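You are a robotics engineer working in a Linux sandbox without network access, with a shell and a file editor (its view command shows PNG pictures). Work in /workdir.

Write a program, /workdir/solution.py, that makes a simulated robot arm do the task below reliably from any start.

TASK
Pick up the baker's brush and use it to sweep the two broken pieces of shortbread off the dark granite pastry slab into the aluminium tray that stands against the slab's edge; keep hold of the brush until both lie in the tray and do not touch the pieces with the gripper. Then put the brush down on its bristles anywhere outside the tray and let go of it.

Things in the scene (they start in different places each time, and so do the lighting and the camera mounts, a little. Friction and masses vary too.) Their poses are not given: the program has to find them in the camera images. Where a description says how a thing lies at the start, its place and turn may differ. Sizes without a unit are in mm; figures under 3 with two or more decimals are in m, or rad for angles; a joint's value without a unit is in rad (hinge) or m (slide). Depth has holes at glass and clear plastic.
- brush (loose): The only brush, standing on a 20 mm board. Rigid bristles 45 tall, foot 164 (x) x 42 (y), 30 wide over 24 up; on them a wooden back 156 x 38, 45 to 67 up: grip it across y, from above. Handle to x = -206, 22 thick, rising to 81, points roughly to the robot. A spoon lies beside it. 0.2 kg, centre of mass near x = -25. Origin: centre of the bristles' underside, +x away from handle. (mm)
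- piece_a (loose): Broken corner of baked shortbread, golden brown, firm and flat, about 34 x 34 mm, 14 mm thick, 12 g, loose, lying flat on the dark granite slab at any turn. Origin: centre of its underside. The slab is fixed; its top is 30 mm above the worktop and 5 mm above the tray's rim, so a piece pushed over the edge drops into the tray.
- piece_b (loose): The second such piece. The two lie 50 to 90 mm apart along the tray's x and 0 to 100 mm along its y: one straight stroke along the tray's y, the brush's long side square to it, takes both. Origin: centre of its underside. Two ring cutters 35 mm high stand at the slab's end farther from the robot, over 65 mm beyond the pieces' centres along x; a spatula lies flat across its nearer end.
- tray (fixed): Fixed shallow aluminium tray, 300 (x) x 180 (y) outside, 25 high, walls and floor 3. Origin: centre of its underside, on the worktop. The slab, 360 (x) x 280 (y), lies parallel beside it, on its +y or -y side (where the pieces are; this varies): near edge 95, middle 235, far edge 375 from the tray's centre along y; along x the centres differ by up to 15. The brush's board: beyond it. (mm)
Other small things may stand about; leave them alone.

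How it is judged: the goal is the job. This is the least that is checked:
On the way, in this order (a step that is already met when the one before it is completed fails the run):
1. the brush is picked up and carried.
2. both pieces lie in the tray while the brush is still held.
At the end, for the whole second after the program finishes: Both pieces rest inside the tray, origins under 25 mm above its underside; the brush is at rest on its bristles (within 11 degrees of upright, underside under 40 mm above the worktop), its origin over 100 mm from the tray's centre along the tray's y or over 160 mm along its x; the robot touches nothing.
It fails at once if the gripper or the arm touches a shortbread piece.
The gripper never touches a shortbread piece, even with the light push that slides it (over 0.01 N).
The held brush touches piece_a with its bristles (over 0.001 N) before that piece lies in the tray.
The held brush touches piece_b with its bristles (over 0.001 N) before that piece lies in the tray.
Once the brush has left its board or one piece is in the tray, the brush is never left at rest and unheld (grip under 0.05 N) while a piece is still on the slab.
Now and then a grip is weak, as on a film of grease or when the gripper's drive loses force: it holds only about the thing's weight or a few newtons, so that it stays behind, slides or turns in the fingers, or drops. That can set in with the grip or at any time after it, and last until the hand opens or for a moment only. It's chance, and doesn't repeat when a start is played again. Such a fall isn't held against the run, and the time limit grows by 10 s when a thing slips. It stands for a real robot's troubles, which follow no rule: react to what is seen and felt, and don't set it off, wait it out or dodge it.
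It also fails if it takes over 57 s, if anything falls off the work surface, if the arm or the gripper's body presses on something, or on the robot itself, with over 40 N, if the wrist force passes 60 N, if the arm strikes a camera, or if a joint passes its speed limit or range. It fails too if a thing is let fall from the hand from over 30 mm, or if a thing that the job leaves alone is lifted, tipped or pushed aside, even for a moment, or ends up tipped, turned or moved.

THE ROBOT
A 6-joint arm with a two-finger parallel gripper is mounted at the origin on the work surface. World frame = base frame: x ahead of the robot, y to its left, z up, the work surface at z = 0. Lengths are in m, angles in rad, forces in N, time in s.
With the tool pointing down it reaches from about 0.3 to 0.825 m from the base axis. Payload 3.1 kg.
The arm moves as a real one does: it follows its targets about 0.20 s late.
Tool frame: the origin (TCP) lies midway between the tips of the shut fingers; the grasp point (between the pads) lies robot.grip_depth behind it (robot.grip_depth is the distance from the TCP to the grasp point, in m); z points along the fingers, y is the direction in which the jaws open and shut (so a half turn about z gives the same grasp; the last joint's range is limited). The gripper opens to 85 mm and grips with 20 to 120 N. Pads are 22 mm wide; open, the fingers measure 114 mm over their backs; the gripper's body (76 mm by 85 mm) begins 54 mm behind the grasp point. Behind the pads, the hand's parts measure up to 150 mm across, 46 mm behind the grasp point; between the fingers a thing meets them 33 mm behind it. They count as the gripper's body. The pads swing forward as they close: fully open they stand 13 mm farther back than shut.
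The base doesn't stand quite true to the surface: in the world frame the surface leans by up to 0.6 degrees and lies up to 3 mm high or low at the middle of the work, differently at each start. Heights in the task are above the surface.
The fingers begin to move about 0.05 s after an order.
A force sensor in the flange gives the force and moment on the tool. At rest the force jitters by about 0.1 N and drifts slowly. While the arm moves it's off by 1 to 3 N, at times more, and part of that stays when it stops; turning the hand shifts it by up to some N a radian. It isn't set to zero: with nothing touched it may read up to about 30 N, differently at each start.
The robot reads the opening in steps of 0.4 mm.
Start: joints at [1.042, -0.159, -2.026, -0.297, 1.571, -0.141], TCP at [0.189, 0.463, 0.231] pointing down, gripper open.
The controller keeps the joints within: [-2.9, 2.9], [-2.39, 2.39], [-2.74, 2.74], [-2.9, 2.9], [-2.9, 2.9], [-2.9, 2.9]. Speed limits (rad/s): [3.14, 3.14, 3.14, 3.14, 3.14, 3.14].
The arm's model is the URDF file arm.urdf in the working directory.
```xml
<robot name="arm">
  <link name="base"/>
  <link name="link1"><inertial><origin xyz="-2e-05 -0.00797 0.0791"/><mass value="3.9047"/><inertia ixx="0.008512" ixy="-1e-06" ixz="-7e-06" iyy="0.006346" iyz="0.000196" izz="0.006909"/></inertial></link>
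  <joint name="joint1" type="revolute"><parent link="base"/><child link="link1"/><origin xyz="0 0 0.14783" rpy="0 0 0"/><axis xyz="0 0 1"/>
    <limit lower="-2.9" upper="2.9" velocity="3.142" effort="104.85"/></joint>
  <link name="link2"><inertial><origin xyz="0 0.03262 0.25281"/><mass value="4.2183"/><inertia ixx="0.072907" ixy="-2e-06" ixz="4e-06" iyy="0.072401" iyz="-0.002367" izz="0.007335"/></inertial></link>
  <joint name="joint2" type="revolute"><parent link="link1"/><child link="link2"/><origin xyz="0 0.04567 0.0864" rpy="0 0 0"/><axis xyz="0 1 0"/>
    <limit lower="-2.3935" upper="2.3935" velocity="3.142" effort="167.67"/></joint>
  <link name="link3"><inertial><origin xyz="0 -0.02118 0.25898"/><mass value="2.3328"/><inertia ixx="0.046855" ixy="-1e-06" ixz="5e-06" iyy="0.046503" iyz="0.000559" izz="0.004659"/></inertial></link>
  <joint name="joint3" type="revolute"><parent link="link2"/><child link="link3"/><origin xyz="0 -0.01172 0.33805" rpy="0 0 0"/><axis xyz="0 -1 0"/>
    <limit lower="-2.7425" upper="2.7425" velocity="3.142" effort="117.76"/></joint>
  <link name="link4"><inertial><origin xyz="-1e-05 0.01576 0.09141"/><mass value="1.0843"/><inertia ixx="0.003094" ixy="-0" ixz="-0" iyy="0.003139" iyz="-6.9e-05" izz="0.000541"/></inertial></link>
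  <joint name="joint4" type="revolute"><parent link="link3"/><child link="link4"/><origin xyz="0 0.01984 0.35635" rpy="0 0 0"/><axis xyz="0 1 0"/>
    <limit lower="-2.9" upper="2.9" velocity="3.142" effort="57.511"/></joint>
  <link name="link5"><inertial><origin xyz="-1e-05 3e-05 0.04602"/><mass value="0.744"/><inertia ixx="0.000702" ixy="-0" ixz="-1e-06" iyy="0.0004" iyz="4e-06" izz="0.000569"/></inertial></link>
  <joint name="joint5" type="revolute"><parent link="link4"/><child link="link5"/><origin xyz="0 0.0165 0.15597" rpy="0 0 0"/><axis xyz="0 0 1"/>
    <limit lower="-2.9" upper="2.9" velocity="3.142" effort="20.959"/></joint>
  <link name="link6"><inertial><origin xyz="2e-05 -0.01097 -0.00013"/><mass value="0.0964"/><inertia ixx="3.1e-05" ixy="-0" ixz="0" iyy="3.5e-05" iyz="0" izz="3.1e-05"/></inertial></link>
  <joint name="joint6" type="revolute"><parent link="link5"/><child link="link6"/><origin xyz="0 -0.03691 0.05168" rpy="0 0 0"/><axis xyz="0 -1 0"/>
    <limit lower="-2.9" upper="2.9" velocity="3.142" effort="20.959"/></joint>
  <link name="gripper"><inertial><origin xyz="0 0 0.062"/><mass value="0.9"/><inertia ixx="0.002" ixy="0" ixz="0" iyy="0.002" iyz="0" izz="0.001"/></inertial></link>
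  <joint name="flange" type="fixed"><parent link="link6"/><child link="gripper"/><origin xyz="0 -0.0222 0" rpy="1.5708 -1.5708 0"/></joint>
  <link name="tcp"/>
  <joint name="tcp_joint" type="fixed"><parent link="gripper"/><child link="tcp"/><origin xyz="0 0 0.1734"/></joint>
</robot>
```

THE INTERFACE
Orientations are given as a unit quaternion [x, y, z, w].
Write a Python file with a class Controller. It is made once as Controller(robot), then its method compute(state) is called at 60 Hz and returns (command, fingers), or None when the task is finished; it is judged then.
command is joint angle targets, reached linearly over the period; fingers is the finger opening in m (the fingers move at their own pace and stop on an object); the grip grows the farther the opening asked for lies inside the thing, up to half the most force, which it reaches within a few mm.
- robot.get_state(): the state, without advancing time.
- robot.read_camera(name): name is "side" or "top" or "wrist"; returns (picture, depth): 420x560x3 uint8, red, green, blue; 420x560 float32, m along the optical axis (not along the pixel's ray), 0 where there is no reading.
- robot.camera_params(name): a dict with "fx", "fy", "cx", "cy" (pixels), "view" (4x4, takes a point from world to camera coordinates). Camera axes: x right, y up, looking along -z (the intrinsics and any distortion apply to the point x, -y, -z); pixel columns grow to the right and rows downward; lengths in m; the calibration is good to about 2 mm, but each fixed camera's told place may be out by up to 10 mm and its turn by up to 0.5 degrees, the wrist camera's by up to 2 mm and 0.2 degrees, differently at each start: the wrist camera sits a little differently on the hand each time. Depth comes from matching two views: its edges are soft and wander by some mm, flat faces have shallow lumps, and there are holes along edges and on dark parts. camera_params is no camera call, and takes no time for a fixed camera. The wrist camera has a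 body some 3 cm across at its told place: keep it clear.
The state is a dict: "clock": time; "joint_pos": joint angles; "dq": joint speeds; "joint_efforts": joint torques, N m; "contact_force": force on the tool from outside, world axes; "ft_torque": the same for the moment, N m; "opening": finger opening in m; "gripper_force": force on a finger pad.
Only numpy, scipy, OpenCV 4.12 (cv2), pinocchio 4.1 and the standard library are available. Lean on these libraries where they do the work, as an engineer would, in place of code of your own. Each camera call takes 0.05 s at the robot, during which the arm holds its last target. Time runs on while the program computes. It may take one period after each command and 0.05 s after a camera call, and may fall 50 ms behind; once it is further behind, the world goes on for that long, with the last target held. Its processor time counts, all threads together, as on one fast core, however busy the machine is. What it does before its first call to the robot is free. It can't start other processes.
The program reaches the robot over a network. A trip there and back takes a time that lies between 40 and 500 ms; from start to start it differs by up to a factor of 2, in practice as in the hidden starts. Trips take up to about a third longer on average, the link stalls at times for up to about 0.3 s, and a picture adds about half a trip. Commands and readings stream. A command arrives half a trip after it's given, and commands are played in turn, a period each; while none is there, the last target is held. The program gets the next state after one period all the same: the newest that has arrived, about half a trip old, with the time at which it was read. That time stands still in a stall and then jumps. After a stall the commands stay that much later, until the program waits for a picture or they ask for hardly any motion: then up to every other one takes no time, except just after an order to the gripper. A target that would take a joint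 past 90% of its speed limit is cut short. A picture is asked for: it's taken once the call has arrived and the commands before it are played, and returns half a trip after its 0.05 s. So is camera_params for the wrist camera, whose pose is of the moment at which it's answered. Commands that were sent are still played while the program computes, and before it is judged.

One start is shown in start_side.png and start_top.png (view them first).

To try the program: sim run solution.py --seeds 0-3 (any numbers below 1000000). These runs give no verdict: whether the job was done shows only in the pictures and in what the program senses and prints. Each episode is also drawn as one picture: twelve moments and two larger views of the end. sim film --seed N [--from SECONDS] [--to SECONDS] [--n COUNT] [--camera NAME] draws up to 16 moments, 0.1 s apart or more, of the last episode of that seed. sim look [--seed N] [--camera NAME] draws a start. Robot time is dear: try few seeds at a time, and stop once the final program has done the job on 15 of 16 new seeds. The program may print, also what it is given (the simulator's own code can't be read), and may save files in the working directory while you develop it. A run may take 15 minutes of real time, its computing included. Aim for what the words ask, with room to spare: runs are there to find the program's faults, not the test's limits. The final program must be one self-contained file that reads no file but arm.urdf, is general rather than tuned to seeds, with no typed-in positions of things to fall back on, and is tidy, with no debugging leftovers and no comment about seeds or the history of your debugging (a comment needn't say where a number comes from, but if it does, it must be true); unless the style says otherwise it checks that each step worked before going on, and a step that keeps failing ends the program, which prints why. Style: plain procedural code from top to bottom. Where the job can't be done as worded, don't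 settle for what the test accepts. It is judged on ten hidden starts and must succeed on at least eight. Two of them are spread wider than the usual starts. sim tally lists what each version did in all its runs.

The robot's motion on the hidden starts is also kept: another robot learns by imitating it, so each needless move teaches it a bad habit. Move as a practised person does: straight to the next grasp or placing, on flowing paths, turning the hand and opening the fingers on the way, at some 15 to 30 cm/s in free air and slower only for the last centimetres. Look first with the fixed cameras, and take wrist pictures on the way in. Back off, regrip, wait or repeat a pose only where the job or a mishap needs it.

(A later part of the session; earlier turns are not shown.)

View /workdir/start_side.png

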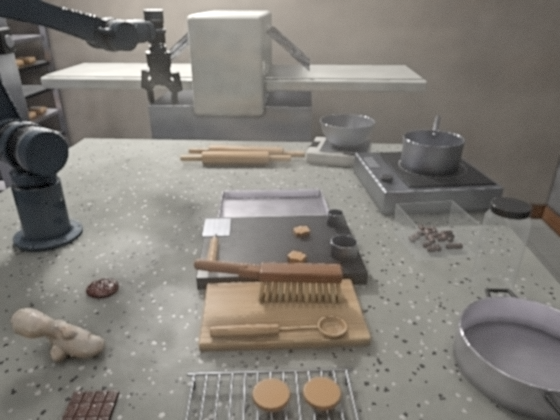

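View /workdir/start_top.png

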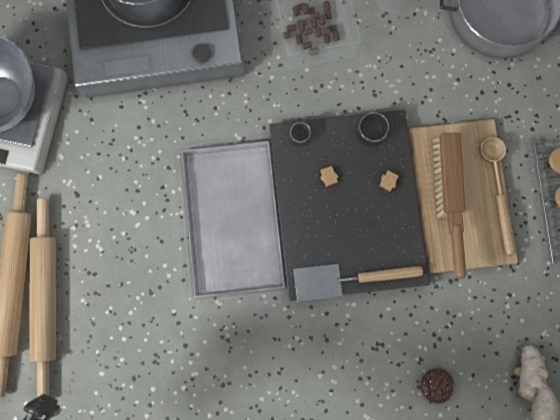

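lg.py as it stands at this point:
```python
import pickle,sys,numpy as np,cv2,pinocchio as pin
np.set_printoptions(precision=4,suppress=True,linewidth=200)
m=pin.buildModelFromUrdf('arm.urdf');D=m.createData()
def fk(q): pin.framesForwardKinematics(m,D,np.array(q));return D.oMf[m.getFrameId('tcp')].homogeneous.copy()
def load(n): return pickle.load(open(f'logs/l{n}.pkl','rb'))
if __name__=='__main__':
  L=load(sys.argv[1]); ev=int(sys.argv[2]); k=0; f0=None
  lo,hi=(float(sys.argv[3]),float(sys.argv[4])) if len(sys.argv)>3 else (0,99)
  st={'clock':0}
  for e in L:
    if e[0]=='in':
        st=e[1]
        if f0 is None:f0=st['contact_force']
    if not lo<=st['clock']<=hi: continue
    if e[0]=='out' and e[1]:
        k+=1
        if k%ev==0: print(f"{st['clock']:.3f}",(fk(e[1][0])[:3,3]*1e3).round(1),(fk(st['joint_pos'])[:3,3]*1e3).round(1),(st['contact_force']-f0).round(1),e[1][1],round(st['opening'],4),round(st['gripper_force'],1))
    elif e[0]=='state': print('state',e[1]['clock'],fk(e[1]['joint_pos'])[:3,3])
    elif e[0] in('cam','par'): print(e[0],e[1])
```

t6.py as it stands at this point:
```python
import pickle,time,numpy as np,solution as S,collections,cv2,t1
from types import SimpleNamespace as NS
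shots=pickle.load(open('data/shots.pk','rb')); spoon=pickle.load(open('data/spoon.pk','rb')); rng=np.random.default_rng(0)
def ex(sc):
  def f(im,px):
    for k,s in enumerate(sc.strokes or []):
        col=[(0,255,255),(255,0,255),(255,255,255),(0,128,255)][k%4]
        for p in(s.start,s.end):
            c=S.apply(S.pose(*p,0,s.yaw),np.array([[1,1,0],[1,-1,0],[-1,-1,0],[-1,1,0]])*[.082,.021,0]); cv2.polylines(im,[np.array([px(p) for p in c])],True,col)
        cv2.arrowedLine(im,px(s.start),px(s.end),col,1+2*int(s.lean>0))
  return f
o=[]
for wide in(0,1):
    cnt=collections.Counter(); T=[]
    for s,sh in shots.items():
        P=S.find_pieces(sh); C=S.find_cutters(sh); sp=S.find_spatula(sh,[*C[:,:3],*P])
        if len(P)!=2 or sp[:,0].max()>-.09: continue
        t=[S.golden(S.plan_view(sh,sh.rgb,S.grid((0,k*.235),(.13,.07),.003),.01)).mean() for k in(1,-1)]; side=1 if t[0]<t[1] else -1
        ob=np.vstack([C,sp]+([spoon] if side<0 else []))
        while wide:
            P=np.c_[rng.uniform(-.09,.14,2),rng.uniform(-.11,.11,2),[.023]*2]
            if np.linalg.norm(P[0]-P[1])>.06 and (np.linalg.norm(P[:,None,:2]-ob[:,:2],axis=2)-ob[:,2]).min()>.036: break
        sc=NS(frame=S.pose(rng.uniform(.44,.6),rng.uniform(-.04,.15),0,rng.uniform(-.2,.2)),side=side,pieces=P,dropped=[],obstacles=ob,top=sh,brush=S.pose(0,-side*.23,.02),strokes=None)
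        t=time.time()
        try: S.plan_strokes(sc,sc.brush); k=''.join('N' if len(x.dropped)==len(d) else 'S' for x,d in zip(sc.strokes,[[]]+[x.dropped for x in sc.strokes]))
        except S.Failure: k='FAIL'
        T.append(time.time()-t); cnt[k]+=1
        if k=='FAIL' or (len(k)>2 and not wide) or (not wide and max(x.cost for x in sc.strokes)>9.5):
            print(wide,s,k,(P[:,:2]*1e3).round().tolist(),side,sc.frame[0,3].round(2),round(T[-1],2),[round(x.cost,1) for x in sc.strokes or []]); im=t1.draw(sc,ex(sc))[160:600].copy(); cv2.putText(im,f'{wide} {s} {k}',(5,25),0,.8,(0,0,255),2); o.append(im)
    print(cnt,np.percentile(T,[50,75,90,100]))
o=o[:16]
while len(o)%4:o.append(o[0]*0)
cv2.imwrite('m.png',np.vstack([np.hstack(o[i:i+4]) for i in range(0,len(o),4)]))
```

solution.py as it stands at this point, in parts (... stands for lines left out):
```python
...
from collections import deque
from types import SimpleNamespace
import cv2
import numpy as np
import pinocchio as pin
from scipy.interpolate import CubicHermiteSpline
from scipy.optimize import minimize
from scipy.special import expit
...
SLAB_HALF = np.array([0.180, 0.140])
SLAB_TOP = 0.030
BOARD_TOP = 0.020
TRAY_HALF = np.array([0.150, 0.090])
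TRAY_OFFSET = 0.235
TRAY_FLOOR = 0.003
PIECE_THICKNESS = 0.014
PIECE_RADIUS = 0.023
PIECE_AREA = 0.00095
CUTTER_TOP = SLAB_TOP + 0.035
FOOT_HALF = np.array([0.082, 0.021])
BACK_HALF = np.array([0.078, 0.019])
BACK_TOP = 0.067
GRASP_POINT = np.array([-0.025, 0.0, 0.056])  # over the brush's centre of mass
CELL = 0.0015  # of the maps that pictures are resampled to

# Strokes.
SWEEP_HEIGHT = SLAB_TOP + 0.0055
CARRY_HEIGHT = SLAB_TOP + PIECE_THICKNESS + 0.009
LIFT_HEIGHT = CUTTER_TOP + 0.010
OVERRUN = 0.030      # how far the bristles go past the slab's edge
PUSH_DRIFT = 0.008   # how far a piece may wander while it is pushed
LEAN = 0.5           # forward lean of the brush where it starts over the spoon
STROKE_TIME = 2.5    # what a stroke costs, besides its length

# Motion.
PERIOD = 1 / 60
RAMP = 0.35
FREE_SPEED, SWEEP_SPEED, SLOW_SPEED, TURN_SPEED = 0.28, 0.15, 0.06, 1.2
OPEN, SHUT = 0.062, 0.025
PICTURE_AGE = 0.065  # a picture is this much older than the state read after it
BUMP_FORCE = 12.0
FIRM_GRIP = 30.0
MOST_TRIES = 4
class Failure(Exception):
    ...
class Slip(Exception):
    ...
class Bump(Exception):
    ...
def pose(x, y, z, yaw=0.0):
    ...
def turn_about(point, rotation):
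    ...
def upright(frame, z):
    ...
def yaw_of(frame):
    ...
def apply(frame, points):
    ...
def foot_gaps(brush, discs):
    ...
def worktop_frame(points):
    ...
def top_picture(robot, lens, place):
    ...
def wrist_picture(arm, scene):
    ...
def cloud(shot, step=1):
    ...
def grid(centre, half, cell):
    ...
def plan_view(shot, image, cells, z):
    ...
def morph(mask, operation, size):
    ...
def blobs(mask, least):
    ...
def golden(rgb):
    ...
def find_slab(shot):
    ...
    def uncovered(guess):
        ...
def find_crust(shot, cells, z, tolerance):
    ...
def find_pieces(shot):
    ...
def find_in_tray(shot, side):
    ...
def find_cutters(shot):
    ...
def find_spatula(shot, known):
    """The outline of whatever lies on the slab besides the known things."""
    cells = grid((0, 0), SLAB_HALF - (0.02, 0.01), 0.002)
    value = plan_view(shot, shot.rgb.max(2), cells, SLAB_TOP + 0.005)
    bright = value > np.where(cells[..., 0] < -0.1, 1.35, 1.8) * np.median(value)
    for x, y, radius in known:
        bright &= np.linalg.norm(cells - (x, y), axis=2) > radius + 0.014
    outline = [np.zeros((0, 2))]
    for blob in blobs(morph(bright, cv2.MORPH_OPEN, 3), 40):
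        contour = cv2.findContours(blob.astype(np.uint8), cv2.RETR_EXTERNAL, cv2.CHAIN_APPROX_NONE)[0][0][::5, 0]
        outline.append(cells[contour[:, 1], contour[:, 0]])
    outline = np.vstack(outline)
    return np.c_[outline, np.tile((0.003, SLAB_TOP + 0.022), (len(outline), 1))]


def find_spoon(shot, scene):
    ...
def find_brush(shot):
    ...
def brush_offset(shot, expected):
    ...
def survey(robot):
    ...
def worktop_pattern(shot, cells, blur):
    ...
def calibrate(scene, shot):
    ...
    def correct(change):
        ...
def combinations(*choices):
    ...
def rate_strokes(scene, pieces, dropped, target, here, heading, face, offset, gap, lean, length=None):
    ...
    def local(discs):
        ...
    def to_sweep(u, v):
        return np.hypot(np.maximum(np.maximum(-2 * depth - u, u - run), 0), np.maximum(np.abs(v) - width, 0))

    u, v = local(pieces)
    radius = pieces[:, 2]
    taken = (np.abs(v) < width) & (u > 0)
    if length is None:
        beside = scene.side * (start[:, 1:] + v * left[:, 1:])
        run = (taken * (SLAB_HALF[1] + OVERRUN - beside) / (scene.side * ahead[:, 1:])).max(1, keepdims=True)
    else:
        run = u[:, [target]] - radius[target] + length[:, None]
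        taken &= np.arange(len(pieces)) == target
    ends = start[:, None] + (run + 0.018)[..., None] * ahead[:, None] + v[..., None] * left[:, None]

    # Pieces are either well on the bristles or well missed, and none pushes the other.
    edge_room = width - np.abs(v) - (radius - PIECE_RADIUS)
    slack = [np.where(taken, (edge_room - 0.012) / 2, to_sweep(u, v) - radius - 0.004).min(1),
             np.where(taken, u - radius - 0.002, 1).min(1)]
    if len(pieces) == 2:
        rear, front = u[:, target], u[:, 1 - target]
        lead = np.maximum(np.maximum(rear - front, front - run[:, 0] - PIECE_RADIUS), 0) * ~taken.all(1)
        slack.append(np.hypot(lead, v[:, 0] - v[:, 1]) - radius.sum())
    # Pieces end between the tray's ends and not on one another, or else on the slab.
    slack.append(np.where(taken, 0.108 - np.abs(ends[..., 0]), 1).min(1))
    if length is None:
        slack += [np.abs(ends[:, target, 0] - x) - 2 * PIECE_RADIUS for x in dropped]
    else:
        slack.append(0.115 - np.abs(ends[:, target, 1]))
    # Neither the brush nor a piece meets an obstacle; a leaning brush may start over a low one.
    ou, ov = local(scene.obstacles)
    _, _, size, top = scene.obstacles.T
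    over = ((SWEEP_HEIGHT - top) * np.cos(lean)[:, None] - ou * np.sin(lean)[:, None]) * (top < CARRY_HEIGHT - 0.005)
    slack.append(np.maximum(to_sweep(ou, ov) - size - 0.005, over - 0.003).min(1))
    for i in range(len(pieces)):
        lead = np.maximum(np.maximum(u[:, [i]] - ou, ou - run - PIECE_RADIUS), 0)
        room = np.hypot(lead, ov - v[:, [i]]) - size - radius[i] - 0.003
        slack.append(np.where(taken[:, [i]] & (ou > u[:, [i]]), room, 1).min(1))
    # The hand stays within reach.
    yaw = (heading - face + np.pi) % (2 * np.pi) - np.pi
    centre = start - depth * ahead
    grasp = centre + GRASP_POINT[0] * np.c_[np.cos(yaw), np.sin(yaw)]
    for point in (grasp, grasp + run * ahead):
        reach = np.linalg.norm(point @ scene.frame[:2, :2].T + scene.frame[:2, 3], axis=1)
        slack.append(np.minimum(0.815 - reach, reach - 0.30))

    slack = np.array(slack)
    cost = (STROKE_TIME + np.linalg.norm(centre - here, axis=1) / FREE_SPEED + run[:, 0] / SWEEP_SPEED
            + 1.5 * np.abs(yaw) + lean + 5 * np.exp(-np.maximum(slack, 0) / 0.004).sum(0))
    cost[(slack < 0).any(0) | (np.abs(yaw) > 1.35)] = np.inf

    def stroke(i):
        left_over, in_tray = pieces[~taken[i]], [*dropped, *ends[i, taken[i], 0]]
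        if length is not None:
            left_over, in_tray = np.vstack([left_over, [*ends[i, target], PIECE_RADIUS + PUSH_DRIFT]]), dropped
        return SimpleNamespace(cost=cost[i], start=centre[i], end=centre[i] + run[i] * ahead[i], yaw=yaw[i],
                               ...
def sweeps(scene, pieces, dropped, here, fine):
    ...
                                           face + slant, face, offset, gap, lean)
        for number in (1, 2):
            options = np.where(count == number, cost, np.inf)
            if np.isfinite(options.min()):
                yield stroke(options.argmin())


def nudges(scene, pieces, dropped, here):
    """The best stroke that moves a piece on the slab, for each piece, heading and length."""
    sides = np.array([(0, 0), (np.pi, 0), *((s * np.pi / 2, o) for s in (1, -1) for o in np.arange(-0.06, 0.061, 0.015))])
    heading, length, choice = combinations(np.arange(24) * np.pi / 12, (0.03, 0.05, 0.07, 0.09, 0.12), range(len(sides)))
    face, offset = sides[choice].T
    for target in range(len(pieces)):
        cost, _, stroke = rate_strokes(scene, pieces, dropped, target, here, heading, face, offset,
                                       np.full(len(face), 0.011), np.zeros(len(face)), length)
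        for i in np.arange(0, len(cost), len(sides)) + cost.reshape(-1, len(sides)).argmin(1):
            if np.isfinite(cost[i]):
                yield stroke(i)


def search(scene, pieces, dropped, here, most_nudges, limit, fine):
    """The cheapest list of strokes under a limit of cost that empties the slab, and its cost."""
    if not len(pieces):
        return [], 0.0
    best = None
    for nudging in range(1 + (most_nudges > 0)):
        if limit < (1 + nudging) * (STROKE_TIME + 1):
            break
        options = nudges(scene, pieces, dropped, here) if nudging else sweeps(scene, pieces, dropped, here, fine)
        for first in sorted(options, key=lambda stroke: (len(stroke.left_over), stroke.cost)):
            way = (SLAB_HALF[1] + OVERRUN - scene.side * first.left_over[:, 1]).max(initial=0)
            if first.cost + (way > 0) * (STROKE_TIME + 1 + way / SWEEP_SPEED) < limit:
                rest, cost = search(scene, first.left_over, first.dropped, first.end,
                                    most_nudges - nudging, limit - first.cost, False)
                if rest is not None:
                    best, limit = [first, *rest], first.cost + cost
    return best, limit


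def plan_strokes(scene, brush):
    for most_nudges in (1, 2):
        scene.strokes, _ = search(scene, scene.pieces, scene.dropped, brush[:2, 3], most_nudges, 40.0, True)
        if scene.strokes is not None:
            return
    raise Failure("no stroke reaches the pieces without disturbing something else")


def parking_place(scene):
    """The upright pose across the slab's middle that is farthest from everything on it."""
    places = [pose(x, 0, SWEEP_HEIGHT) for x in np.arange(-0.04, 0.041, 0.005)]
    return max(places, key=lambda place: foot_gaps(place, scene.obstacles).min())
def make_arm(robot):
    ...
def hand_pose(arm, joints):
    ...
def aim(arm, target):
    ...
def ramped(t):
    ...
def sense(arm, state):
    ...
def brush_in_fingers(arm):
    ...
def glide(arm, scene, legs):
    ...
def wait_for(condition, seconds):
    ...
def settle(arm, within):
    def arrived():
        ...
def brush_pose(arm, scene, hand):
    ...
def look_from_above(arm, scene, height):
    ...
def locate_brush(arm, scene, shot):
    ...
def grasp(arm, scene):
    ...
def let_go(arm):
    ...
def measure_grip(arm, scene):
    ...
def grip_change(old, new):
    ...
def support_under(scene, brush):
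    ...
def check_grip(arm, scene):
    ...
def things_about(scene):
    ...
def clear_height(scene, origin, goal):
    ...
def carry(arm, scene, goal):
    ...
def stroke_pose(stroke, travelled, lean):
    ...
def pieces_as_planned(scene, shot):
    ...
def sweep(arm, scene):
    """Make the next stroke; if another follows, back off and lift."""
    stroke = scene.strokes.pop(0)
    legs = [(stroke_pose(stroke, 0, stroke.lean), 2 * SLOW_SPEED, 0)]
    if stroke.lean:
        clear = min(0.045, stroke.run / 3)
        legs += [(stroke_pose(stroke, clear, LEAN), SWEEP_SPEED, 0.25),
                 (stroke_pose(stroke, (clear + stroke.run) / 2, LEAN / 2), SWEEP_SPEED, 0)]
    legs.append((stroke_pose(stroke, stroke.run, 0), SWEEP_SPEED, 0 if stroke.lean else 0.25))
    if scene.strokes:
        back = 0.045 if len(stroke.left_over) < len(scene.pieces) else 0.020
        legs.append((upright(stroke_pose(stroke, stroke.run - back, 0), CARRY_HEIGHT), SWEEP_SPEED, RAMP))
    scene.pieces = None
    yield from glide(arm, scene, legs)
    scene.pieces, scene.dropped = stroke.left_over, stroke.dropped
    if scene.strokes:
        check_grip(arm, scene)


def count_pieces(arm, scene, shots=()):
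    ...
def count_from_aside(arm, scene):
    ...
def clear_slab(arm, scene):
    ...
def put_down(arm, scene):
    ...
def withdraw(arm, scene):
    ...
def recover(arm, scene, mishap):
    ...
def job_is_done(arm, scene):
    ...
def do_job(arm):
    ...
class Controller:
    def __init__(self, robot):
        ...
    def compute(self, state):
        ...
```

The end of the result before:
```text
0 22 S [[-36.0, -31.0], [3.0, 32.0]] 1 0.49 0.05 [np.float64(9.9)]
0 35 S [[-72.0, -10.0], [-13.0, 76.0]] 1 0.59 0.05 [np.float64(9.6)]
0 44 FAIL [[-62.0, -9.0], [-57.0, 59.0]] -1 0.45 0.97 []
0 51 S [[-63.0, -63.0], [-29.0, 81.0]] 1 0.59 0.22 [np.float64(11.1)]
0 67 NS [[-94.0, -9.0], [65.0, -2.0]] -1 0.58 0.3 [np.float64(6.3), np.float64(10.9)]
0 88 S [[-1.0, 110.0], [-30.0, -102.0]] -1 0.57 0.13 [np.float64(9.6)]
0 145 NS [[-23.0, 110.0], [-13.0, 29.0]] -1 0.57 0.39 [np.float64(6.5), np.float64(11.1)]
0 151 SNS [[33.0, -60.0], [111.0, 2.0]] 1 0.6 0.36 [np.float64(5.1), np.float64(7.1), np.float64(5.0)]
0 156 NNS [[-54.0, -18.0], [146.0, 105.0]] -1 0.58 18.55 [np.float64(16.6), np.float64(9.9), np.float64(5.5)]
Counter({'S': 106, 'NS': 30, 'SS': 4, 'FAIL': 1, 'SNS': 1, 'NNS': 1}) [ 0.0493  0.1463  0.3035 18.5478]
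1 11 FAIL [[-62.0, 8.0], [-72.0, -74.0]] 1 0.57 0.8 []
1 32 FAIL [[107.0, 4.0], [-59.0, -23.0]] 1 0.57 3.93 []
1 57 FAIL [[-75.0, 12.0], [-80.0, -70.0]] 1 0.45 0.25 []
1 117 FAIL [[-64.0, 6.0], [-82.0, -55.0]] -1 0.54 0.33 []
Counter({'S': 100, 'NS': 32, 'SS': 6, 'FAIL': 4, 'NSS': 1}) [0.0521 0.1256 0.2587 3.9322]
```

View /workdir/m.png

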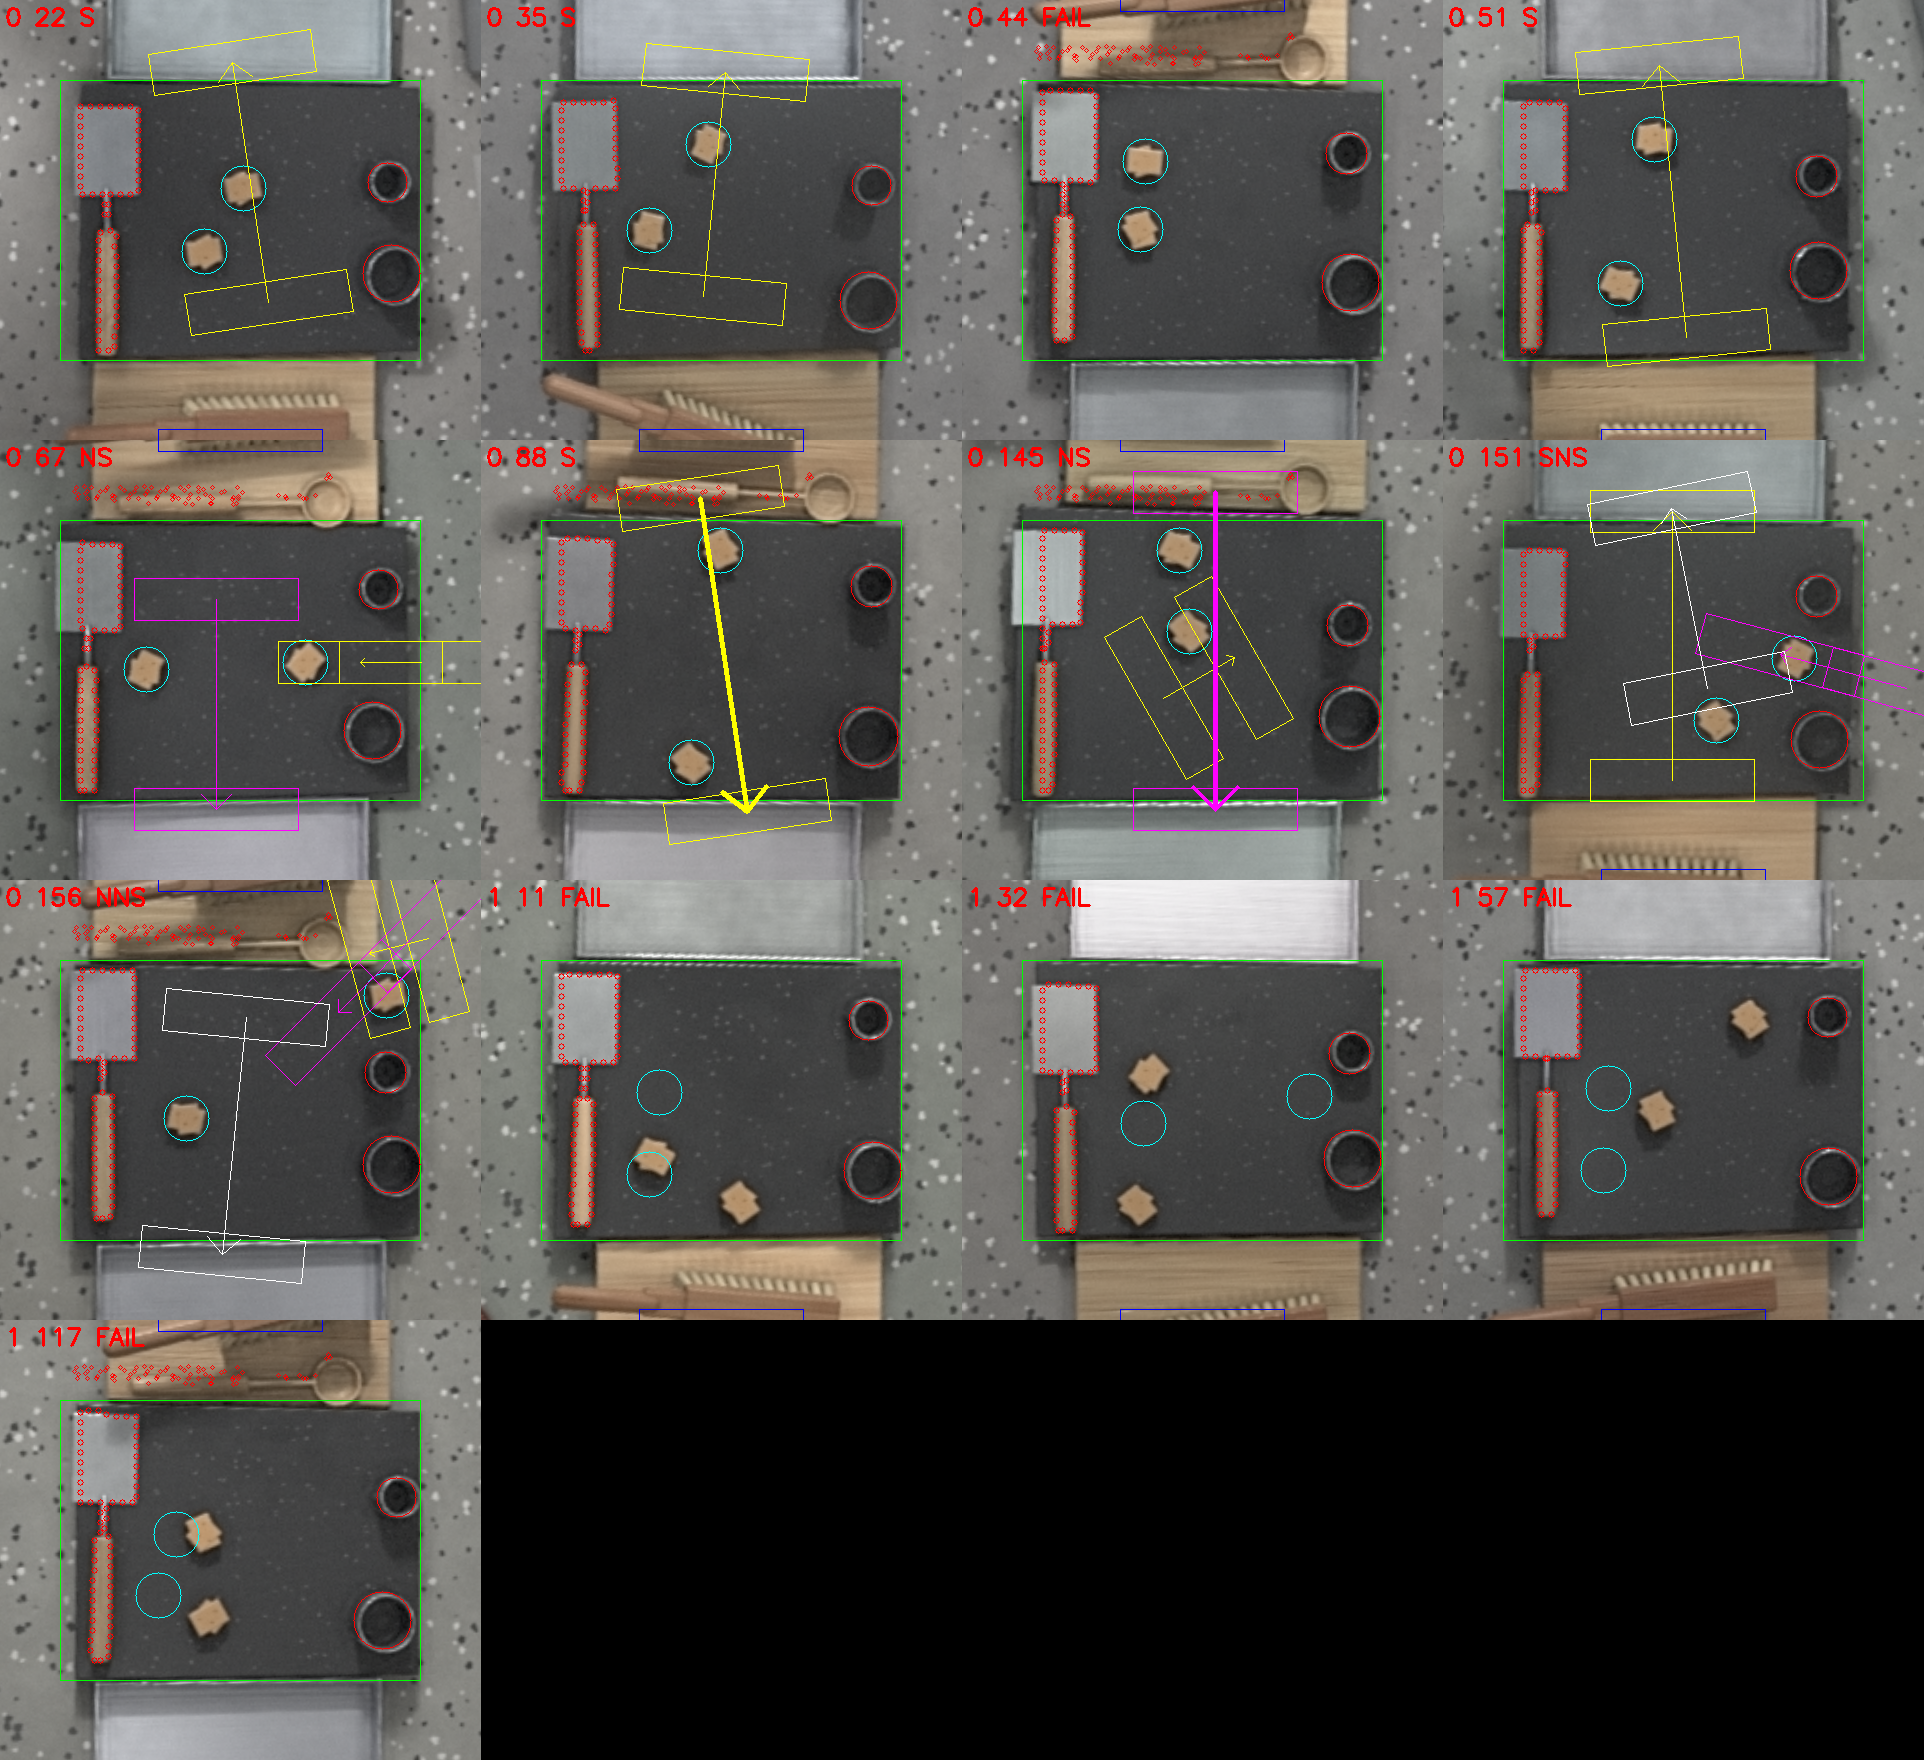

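```bash
cd /workdir; python3 - <<'E'
from lg import *; import solution as S
from types import SimpleNamespace as NS
L=load(2); par=[e[2] for e in L if e[0]=='par' and e[1]=='wrist'][0]; st=[e[1] for e in L if e[0]=='state'][0]
L=load(0); M=np.linalg.inv(par['view']@fk(st['joint_pos'])); i=[i for i,e in enumerate(L) if e[0]=='cam' and e[1]=='wrist'][1]
z=S.cloud(NS(depth=L[i][2][1],lens=par,place=fk(L[i+1][1]['joint_pos'])@M))[...,2]*1e3
print('slab',np.nanmedian(z[240:255,410:470]),'blade',np.nanmedian(z[270:290,410:460]),'neck',np.nanmax(z[295:312,475:510]),'handle',np.nanpercentile(z[295:320,520:560],97))
s=open('solution.py').read()
def rep(a,b):
    global s
    assert s.count(a)==1,a
    s=s.replace(a,b)
rep('''    value = plan_view(shot, shot.rgb.max(2), cells, SLAB_TOP + 0.005)
''','''    rgb = plan_view(shot, shot.rgb, cells, SLAB_TOP + 0.005)
    value = rgb.max(2)
''')
rep('''    outline = [np.zeros((0, 2))]
''','''    blade = (cells[..., 0] < -0.09) & ~morph(golden(rgb) & bright, cv2.MORPH_DILATE, 41)
    discs = np.dstack([cells, np.full(blade.shape, 0.003), SLAB_TOP + np.where(blade, 0.005, 0.022)])
    outline = [np.zeros((0, 4))]
''')
rep('''        outline.append(cells[contour[:, 1], contour[:, 0]])
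    outline = np.vstack(outline)
    return np.c_[outline, np.tile((0.003, SLAB_TOP + 0.022), (len(outline), 1))]
''','''        outline.append(discs[contour[:, 1], contour[:, 0]])
    return np.vstack(outline)
''')
rep('''"""The outline of whatever lies on the slab besides the known things."""''','''"""The outline of whatever lies on the slab besides the known things; the blade is low."""''')
rep("LEAN = 0.5           # forward lean of the brush where it starts over the spoon","LEAN = 0.5           # forward lean of the brush where it starts over the spoon or the spatula\nMOST_YAW = 1.6       # the farthest the brush is turned from the slab's x")
rep("cost[(slack < 0).any(0) | (np.abs(yaw) > 1.35)] = np.inf","cost[(slack < 0).any(0)] = np.inf")
rep("yaw = (heading - face + np.pi) % (2 * np.pi) - np.pi","yaw = heading - face")
rep("over = ((SWEEP_HEIGHT - top) * np.cos(lean)[:, None] - ou * np.sin(lean)[:, None]) * (top < CARRY_HEIGHT - 0.005)","over = ((SWEEP_HEIGHT - top) * np.cos(lean)[:, None] - ou * np.sin(lean)[:, None]) * (top < CARRY_HEIGHT)")
a=s.index('def nudges'); b=s.index('def search')
s=s[:a]+'''def nudges(scene, pieces, dropped, here):
    """The best stroke that moves a piece on the slab, for each piece, direction and length."""
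    lengths = (0.03, 0.05, 0.07, 0.095, 0.12)
    with_ends = combinations((0, np.pi), np.arange(-0.8, 0.81, 0.1), lengths, (-0.005, 0, 0.005), (0,))
    with_sides = combinations((np.pi / 2, -np.pi / 2), np.linspace(-MOST_YAW, MOST_YAW, 13), lengths,
                              (-0.064, -0.054, -0.03, 0, 0.03, 0.054, 0.064), (0, LEAN))
    for target in range(len(pieces)):
        for (face, yaw, length, offset, lean), variants in ((with_ends, 3), (with_sides, 14)):
            cost, _, stroke = rate_strokes(scene, pieces, dropped, target, here,
                                           face + yaw, face, offset, np.full(len(face), 0.010), lean, length)
            for i in np.arange(0, len(cost), variants) + cost.reshape(-1, variants).argmin(1):
                if np.isfinite(cost[i]):
                    yield stroke(i)


'''+s[b:]
a=s.index('def search'); b=s.index('def plan_strokes')
s=s[:a]+'''def search(scene, pieces, dropped, here, most_nudges, limit, fine):
    """The cheapest list of strokes under a limit of cost that empties the slab, and its cost.

    With two nudges there are too many choices, so the first plan that works is taken.
    """
    if not len(pieces):
        return [], 0.0
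    best = None
    for nudging in range(1 + (most_nudges > 0)):
        if limit < (1 + nudging) * (STROKE_TIME + 1.5):
            break
        options = nudges(scene, pieces, dropped, here) if nudging else sweeps(scene, pieces, dropped, here, fine)
        options = sorted(options, key=lambda stroke: (len(stroke.left_over), stroke.cost))
        for first in options[::max(len(options) // 12, 1)] if most_nudges > 1 else options:
            way = (SLAB_HALF[1] + OVERRUN - scene.side * first.left_over[:, 1]).max(initial=0)
            if first.cost + (way > 0) * (STROKE_TIME + 1 + way / SWEEP_SPEED) < limit:
                rest, cost = search(scene, first.left_over, first.dropped, first.end,
                                    most_nudges - nudging, limit - first.cost, False)
                if rest is not None:
                    best, limit = [first, *rest], first.cost + cost
                    if most_nudges > 1:
                        return best, limit
    return best, limit


'''+s[b:]
rep('''    if stroke.lean:
        clear = min(0.045, stroke.run / 3)
        legs += [(stroke_pose(stroke, clear, LEAN), SWEEP_SPEED, 0.25),
                 (stroke_pose(stroke, (clear + stroke.run) / 2, LEAN / 2), SWEEP_SPEED, 0)]
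    legs.append((stroke_pose(stroke, stroke.run, 0), SWEEP_SPEED, 0 if stroke.lean else 0.25))
''','''    if stroke.lean and stroke.run > 0.16:  # straighten up once the whole foot is on the slab
        legs += [(stroke_pose(stroke, 0.045, LEAN), SWEEP_SPEED, 0.25),
                 (stroke_pose(stroke, (0.045 + stroke.run) / 2, LEAN / 2), SWEEP_SPEED, 0),
                 (stroke_pose(stroke, stroke.run, 0), SWEEP_SPEED, 0)]
    else:
        legs.append((stroke_pose(stroke, stroke.run, stroke.lean), SWEEP_SPEED, 0.25))
''')
rep("back = 0.045 if","back = OVERRUN + 0.025 if")
open('solution.py','w').write(s)
E
sed -i "s/if k=='FAIL' or (len(k)>2 and not wide) or (not wide and max(x.cost for x in sc.strokes)>9.5):/if k=='FAIL' or len(k)>2 or T[-1]>.8 or (len(k)>1 and sc.strokes[0].lean):/" t6.py;  OMP_NUM_THREADS=1 python3 t6.py
```

View /workdir/m.png

```text
slab 31.099768011100785 blade 34.3803739278874 neck 44.32737936554987 handle 49.880069310591715
0 3 NS [[-40.0, 49.0], [-43.0, -85.0]] -1 0.54 0.91 [np.float64(8.2), np.float64(5.9)]
0 37 NS [[-33.0, 64.0], [-86.0, -91.0]] 1 0.46 0.31 [np.float64(6.3), np.float64(6.8)]
0 44 NS [[-62.0, -9.0], [-57.0, 59.0]] -1 0.45 0.28 [np.float64(19.3), np.float64(6.7)]
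0 145 NS [[-23.0, 110.0], [-13.0, 29.0]] -1 0.57 1.16 [np.float64(7.0), np.float64(11.1)]
0 147 NS [[-27.0, 38.0], [-57.0, -46.0]] 1 0.56 0.37 [np.float64(7.0), np.float64(6.0)]
0 148 NS [[-45.0, 38.0], [-77.0, -65.0]] -1 0.5 0.53 [np.float64(7.8), np.float64(5.5)]
0 151 SNS [[33.0, -60.0], [111.0, 2.0]] 1 0.6 0.69 [np.float64(5.1), np.float64(7.1), np.float64(5.0)]
0 155 SS [[-33.0, -49.0], [-24.0, 74.0]] -1 0.6 1.35 [np.float64(4.6), np.float64(9.1)]
0 156 SNNS [[-54.0, -18.0], [146.0, 105.0]] -1 0.58 1.67 [np.float64(5.2), np.float64(14.0), np.float64(10.0), np.float64(5.0)]
Counter({'S': 109, 'NS': 27, 'SS': 5, 'SNS': 1, 'SNNS': 1}) [0.037  0.1265 0.3415 1.6678]
1 11 FAIL [[-62.0, 8.0], [-72.0, -74.0]] 1 0.57 1.07 []
1 21 NS [[-84.0, -57.0], [-47.0, 51.0]] 1 0.52 0.37 [np.float64(7.0), np.float64(9.3)]
1 27 NS [[-55.0, -10.0], [-38.0, 77.0]] -1 0.54 0.4 [np.float64(9.2), np.float64(6.2)]
1 31 NS [[-62.0, 26.0], [-61.0, -50.0]] -1 0.5 0.42 [np.float64(12.6), np.float64(4.8)]
1 57 FAIL [[-75.0, 12.0], [-80.0, -70.0]] 1 0.45 0.35 []
1 117 FAIL [[-64.0, 6.0], [-82.0, -55.0]] -1 0.54 0.75 []
Counter({'S': 100, 'NS': 33, 'SS': 7, 'FAIL': 3}) [0.0549 0.1703 0.362  1.0737]
```

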